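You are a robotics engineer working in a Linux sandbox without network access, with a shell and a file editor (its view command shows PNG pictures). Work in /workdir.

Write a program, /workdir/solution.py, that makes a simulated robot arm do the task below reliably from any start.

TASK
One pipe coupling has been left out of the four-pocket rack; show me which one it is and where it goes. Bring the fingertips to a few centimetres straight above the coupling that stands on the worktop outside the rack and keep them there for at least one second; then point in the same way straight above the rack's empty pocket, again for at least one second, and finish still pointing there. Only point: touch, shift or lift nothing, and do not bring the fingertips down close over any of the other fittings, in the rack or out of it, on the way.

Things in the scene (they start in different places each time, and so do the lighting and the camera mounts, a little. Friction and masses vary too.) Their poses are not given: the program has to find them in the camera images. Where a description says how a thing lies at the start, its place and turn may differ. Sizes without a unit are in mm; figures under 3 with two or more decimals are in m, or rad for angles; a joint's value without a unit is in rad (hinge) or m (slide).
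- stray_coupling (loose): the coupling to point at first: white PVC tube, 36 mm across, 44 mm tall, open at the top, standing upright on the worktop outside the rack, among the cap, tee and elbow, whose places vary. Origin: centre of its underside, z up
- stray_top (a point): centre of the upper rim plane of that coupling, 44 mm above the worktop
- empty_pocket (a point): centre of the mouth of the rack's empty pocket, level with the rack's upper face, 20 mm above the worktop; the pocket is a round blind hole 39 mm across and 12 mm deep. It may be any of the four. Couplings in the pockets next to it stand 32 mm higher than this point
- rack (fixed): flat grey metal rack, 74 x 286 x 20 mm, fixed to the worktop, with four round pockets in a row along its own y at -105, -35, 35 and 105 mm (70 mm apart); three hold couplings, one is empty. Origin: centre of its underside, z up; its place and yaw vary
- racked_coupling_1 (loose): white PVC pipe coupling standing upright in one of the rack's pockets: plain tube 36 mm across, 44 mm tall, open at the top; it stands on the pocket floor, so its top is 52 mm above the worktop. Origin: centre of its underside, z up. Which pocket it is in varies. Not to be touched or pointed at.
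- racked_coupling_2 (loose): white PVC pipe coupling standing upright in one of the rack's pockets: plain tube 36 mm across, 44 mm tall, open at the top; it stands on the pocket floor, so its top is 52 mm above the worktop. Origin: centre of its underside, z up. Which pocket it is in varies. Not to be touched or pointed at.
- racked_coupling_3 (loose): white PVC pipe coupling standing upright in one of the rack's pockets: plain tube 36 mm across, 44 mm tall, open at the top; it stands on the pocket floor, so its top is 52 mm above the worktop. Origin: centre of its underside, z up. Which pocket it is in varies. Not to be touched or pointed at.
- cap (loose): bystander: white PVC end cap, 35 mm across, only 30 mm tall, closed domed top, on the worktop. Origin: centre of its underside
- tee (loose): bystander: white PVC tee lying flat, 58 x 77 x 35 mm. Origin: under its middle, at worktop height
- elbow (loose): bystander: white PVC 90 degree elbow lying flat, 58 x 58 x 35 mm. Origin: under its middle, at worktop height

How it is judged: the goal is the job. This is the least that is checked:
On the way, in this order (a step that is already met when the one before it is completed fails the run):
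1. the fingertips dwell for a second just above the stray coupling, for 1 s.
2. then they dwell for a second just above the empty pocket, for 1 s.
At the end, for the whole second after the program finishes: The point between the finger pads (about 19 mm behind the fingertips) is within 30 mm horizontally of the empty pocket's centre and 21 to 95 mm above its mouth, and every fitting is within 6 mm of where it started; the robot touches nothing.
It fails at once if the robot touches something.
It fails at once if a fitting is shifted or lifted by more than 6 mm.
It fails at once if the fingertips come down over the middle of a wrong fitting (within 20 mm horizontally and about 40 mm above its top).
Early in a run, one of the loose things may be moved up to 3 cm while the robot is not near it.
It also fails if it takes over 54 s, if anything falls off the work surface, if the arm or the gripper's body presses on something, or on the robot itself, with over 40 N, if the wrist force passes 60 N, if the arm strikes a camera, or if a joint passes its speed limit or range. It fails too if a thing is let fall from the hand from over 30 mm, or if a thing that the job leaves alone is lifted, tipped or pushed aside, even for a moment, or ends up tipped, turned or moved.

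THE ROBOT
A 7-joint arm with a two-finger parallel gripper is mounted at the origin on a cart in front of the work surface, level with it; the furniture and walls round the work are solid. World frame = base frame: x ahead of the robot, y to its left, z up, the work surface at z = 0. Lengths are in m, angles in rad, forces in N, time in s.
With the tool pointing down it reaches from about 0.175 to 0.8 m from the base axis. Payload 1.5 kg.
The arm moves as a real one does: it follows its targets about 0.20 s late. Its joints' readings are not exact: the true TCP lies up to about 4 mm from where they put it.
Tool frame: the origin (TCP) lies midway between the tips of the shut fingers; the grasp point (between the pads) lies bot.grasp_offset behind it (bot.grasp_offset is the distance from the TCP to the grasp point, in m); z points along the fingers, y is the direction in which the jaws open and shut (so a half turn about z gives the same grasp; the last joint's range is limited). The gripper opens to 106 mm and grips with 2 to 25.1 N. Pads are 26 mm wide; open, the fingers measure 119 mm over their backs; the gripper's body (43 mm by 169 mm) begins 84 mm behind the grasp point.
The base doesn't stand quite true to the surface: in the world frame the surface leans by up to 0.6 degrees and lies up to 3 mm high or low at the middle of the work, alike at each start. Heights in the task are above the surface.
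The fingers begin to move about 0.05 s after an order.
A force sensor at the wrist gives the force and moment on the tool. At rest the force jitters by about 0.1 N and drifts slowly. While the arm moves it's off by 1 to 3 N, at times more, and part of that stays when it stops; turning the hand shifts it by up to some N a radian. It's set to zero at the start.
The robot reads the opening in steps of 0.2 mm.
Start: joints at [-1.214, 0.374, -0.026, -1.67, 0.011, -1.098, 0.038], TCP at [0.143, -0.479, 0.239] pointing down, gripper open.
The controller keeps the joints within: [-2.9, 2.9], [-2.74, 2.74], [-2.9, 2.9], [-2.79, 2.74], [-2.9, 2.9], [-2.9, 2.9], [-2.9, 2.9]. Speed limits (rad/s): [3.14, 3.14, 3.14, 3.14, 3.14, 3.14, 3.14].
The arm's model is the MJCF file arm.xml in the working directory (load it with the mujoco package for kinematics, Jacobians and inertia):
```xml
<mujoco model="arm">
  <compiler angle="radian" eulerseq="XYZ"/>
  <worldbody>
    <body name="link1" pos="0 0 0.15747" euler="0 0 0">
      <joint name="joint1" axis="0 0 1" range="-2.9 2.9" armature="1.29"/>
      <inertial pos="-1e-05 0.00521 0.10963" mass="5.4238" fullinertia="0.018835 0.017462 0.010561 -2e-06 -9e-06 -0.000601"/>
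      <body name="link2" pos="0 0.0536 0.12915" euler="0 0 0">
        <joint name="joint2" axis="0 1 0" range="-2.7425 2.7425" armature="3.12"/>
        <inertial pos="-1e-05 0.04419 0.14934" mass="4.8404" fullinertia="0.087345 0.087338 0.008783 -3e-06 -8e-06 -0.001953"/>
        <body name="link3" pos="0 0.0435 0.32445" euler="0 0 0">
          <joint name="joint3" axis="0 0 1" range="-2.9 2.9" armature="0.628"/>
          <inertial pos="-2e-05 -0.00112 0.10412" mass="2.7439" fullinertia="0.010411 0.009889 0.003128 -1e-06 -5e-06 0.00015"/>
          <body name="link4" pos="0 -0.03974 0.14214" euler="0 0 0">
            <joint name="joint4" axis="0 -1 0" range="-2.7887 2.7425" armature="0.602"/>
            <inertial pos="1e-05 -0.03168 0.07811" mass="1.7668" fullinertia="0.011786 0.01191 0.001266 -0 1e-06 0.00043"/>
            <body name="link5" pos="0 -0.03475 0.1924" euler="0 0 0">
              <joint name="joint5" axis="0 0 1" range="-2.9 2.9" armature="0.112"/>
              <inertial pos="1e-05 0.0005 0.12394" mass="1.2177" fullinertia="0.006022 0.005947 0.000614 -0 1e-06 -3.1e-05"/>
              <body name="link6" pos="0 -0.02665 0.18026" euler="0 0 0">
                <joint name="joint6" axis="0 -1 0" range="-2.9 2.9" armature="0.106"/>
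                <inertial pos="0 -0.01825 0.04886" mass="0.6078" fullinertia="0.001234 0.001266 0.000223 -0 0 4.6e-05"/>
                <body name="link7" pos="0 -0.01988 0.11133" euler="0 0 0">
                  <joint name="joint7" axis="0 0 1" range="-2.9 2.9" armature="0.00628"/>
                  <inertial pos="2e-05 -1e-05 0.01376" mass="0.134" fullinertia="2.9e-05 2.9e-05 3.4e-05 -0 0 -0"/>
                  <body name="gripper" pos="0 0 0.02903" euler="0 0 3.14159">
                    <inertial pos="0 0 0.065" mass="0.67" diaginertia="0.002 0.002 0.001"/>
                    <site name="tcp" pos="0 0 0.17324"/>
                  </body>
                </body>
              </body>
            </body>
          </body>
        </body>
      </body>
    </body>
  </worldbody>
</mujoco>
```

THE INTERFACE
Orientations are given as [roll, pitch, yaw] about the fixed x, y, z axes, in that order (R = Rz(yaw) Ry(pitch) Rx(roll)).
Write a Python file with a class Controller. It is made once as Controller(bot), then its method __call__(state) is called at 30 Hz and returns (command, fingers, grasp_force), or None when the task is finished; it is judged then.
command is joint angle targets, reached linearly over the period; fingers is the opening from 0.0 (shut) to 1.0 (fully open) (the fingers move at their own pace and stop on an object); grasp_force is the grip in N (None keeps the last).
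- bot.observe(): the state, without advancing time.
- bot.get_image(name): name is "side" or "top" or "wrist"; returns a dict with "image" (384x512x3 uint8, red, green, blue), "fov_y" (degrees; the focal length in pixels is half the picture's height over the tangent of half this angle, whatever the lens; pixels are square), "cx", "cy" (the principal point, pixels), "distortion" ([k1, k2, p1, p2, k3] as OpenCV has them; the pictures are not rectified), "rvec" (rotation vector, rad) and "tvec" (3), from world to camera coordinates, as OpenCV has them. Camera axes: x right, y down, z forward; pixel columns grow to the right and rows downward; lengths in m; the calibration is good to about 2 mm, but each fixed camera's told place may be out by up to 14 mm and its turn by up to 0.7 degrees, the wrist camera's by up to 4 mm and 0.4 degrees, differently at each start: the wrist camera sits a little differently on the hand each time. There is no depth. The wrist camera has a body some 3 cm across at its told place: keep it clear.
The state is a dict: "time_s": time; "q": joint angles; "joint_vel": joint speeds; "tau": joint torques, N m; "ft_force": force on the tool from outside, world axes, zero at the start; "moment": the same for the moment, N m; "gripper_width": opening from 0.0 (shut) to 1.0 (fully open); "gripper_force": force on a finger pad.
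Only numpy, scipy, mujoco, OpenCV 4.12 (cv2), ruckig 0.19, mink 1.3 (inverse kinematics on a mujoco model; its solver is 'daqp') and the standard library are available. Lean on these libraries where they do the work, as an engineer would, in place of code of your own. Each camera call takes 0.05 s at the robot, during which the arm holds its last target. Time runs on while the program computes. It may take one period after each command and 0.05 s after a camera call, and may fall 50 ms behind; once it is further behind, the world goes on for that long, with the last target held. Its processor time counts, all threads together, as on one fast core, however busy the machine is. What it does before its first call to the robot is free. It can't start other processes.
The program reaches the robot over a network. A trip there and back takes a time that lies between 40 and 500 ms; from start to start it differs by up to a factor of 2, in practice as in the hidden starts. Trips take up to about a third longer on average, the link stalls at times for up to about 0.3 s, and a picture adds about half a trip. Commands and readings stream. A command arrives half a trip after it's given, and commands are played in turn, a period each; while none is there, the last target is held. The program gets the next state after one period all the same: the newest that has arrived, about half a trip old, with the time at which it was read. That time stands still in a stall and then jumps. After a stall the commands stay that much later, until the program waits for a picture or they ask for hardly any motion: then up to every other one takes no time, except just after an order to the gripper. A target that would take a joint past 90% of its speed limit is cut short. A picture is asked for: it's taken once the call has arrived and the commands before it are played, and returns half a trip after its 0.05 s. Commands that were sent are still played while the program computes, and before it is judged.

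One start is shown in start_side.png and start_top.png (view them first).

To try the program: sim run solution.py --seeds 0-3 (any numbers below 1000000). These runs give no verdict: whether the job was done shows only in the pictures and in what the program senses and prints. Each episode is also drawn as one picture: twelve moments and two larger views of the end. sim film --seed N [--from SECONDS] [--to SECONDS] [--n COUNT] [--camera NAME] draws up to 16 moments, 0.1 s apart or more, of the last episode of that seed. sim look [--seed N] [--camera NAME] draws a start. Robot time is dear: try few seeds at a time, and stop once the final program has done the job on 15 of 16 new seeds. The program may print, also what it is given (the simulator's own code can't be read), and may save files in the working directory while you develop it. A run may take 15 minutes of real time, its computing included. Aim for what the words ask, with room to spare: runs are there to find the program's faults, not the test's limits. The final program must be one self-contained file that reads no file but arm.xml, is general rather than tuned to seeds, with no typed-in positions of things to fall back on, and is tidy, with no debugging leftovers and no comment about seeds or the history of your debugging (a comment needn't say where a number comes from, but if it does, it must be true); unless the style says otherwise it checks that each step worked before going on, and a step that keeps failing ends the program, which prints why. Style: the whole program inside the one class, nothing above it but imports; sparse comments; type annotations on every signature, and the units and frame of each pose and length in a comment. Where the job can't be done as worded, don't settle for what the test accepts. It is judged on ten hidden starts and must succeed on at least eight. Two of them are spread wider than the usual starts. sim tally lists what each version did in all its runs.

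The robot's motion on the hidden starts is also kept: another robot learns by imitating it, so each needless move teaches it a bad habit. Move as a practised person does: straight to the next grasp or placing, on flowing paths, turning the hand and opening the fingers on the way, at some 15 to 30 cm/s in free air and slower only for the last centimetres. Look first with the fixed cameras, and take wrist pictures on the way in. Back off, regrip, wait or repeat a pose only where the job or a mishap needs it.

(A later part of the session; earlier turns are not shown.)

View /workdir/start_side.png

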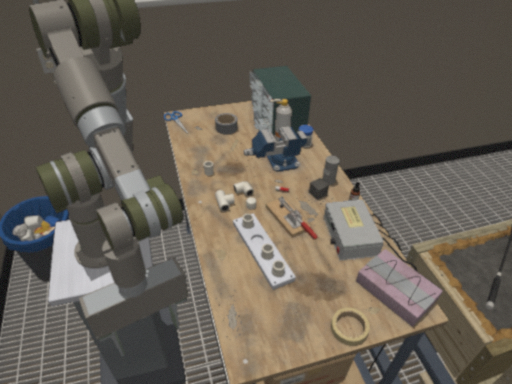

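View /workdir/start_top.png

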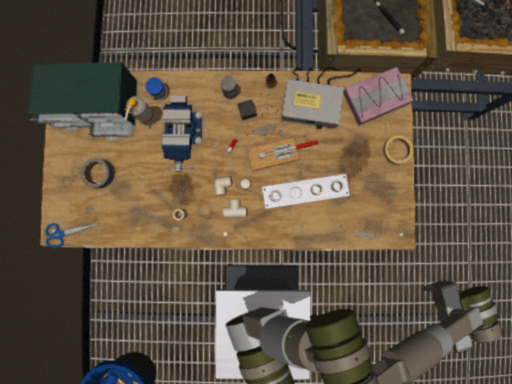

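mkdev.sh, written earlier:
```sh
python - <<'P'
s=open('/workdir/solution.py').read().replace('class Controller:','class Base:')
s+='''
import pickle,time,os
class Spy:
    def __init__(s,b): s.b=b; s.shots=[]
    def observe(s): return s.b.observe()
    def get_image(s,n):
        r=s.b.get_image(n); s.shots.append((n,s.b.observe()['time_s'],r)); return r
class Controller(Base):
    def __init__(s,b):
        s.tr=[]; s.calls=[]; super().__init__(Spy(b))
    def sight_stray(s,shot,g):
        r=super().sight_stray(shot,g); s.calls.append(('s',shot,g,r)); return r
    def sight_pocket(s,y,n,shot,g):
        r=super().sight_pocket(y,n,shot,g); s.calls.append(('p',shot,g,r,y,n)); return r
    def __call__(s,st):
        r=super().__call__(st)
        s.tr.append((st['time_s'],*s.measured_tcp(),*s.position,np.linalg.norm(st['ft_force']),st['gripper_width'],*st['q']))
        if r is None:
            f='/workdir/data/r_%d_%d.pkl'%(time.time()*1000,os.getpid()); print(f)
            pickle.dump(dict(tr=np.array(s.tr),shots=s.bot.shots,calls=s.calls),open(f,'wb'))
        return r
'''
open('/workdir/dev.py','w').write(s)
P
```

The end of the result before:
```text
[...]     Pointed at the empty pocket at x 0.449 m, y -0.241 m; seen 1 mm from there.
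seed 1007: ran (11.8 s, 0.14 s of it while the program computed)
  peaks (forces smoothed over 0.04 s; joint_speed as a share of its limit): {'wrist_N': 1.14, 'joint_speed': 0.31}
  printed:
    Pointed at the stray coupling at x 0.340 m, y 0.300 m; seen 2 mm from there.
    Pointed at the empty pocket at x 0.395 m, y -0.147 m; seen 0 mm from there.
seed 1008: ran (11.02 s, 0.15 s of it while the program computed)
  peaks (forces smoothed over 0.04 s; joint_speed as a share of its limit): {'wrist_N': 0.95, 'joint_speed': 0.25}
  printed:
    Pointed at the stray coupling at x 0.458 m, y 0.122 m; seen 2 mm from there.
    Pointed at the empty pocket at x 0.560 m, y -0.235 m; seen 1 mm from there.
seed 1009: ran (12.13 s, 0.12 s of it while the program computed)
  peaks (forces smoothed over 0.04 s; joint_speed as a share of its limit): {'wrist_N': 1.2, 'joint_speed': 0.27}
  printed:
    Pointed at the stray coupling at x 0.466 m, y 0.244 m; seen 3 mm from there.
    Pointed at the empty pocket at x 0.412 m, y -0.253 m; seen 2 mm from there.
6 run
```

```bash
cd /workdir; sim run solution.py --seeds 1010-1015 | grep -v drawn
python - <<'E'
import glob,cv2,numpy as np
T=[]
for s in range(1000,1016):
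    im=cv2.imread(glob.glob(f'/workdir/pics/film_*_{s}.png')[0])
    t=np.hstack([cv2.resize(im[675:,:600],(267,200),interpolation=cv2.INTER_AREA),im[800:1000,720:1080]])
    cv2.putText(t,str(s),(200,190),0,.6,(0,255,255),2);T.append(t)
T+=[0*t,0*t]
cv2.imwrite('/workdir/pics/m.png',np.vstack([np.hstack(T[i:i+3]) for i in range(0,18,3)]))
E
sim film --seed 1005 --from 3.6 --to 7.2 --n 12 --camera wrist
```

View /workdir/pics/m.png

```text
seed 1010: ran (12.96 s, 0.12 s of it while the program computed)
  peaks (forces smoothed over 0.04 s; joint_speed as a share of its limit): {'wrist_N': 1.15, 'joint_speed': 0.29}
  printed:
    Pointed at the stray coupling at x 0.431 m, y 0.349 m; seen 1 mm from there.
    Pointed at the empty pocket at x 0.587 m, y -0.347 m; seen 2 mm from there.
seed 1011: ran (11.76 s, 0.13 s of it while the program computed)
  peaks (forces smoothed over 0.04 s; joint_speed as a share of its limit): {'wrist_N': 1.17, 'joint_speed': 0.23}
  printed:
    Pointed at the stray coupling at x 0.497 m, y 0.135 m; seen 1 mm from there.
    Pointed at the empty pocket at x 0.367 m, y -0.263 m; seen 0 mm from there.
seed 1012: ran (12.47 s, 0.15 s of it while the program computed)
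  peaks (forces smoothed over 0.04 s; joint_speed as a share of its limit): {'wrist_N': 1.19, 'joint_speed': 0.3}
  printed:
    Pointed at the stray coupling at x 0.330 m, y 0.348 m; seen 1 mm from there.
    Pointed at the empty pocket at x 0.403 m, y -0.200 m; seen 1 mm from there.
seed 1013: ran (12.49 s, 0.16 s of it while the program computed)
  peaks (forces smoothed over 0.04 s; joint_speed as a share of its limit): {'wrist_N': 1.19, 'joint_speed': 0.29}
  printed:
    Pointed at the stray coupling at x 0.398 m, y 0.342 m; seen 2 mm from there.
    Pointed at the empty pocket at x 0.431 m, y -0.153 m; seen 2 mm from there.
seed 1014: ran (12.48 s, 0.12 s of it while the program computed)
  peaks (forces smoothed over 0.04 s; joint_speed as a share of its limit): {'wrist_N': 0.92, 'joint_speed': 0.3}
  printed:
    Pointed at the stray coupling at x 0.358 m, y 0.220 m; seen 2 mm from there.
    Pointed at the empty pocket at x 0.467 m, y -0.391 m; seen 3 mm from there.
seed 1015: ran (11.24 s, 0.1 s of it while the program computed)
  peaks (forces smoothed over 0.04 s; joint_speed as a share of its limit): {'wrist_N': 1.31, 'joint_speed': 0.25}
  printed:
    Pointed at the stray coupling at x 0.454 m, y 0.062 m; seen 1 mm from there.
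    Pointed at the empty pocket at x 0.514 m, y -0.322 m; seen 2 mm from there.
6 run
picture: /workdir/pics/part_0_1005.png
```

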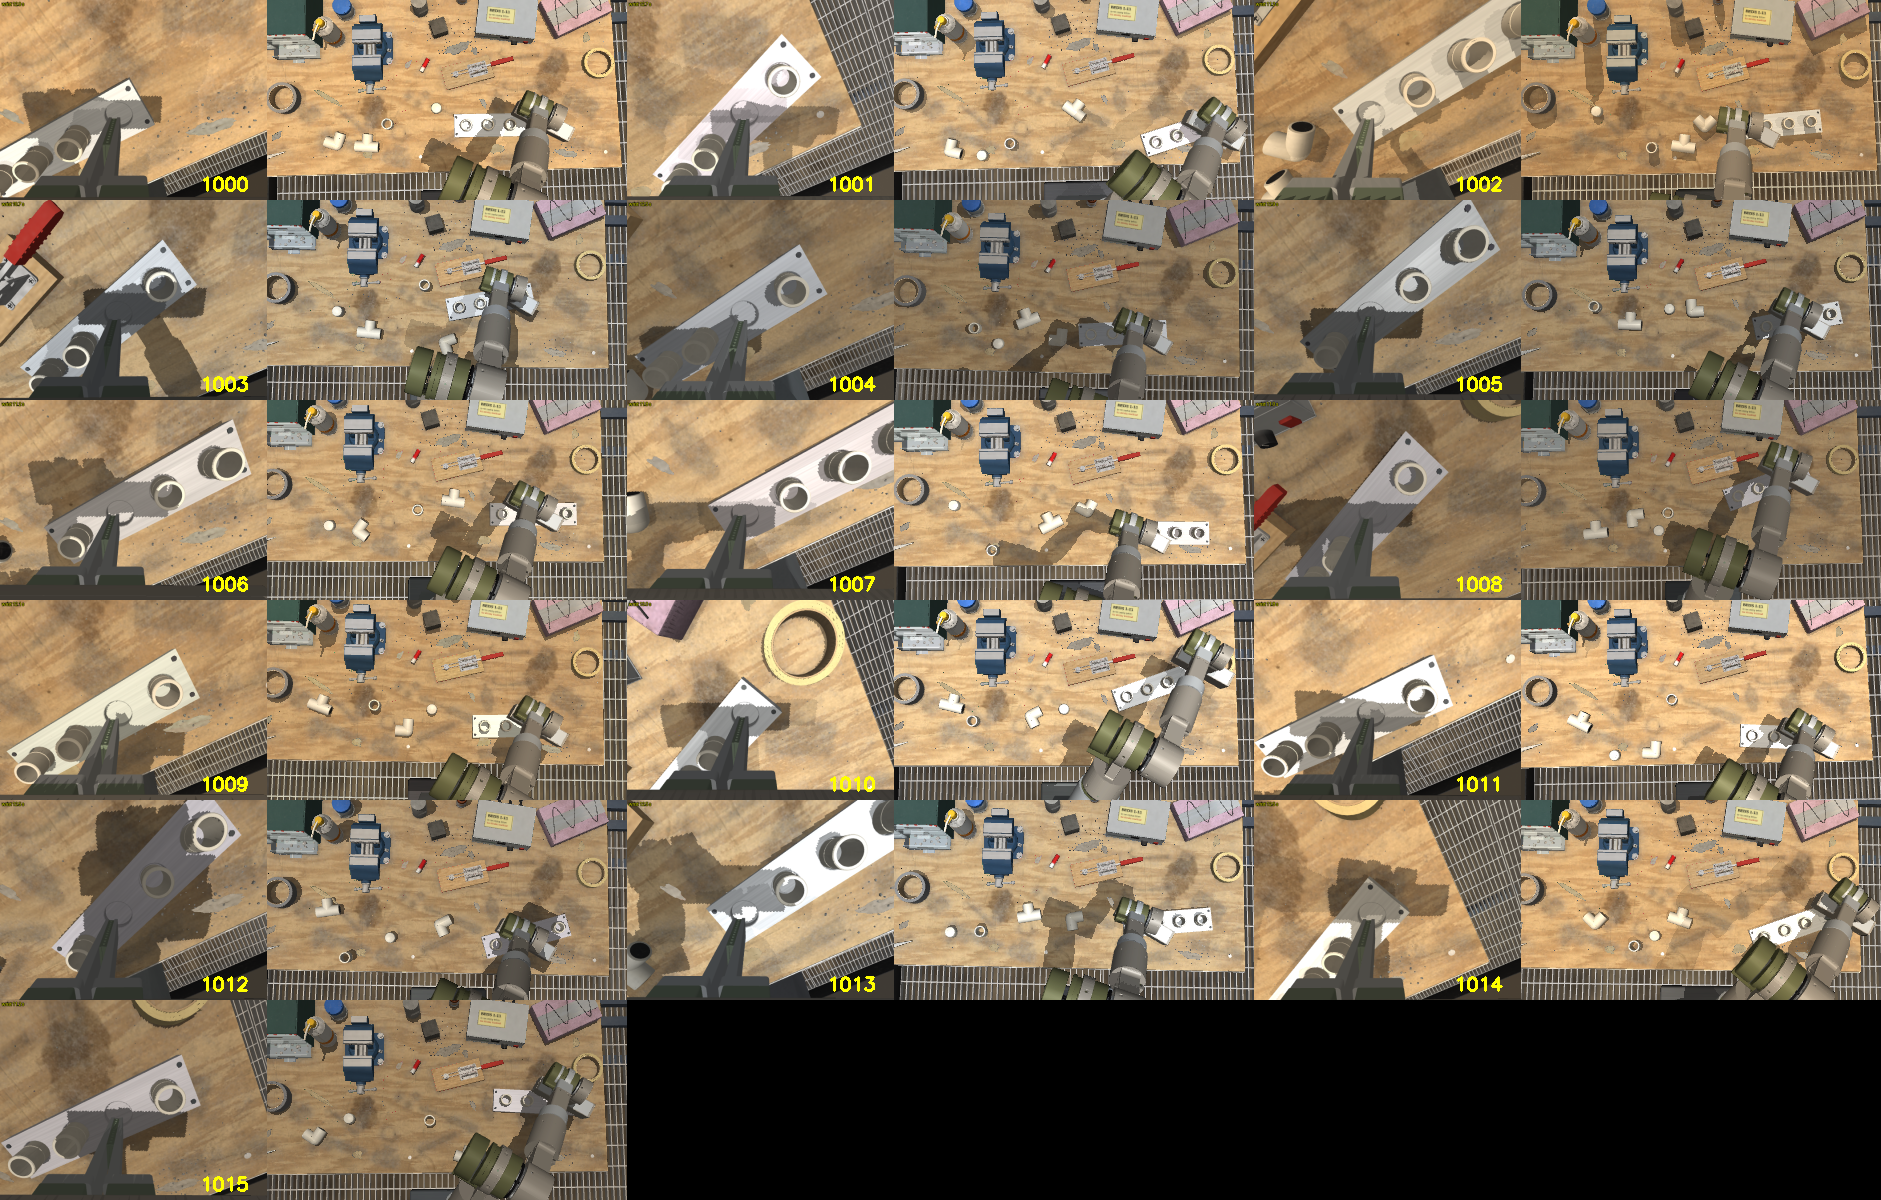

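View /workdir/pics/part_0_1005.png

```bash
cd /workdir; sim tally; mkdir -p scratch; mv capture.py ch.py dev.py geo*.py mkdev.sh off*.py ortho.py p2.py proto.py show.py data scratch/; rm -rf __pycache__; ls
```

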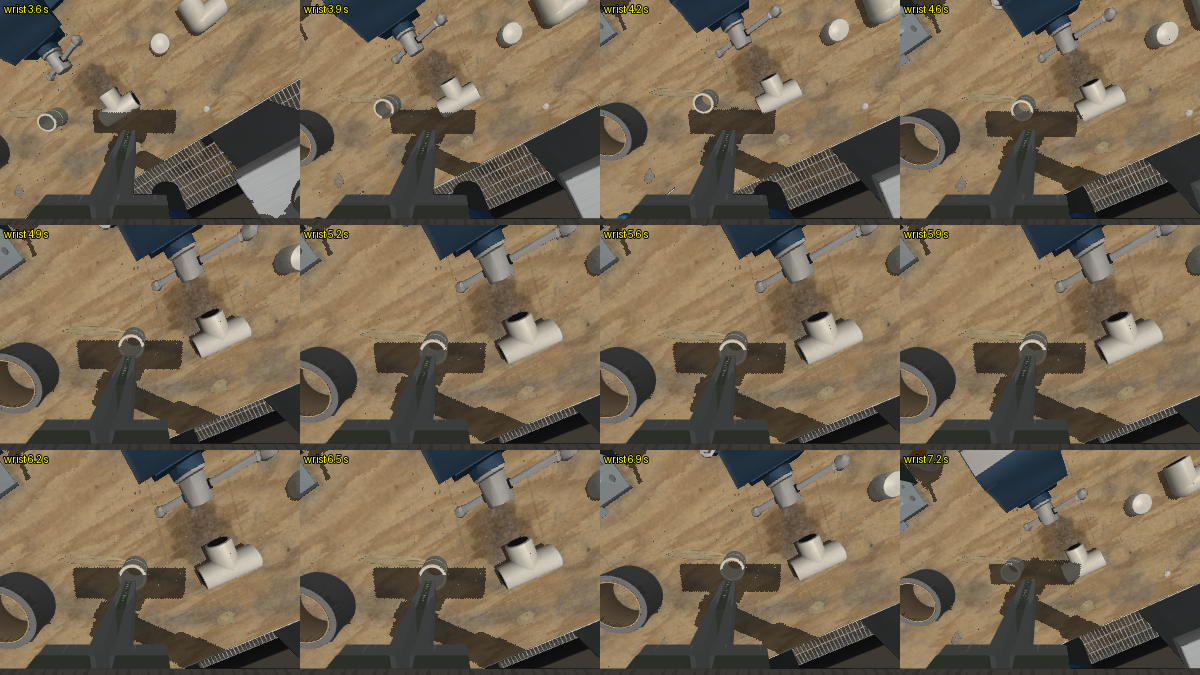

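```text
version 1, capture.py: 4 runs, on seeds 0-3; peak wrist force 0 N, highest fall 0 mm, largest shift of a thing to be left alone 0 mm
version 2, capture.py: 16 runs, on seeds 4-19; peak wrist force 0 N, highest fall 0 mm, largest shift of a thing to be left alone 0 mm
version 3, dev.py: 3 runs, on seeds 0,2,13; peak wrist force 1 N, highest fall 0 mm, largest shift of a thing to be left alone 0 mm
version 4, dev.py: 5 runs, on seeds 8,11-12,15,19; peak wrist force 1 N, highest fall 0 mm, largest shift of a thing to be left alone 0 mm
version 5, solution.py as it stands: 16 runs, on seeds 1000-1015; peak wrist force 1 N, highest fall 0 mm, largest shift of a thing to be left alone 0 mm
arm.xml
pics
scratch
solution.py
start_side.png
start_top.png
```

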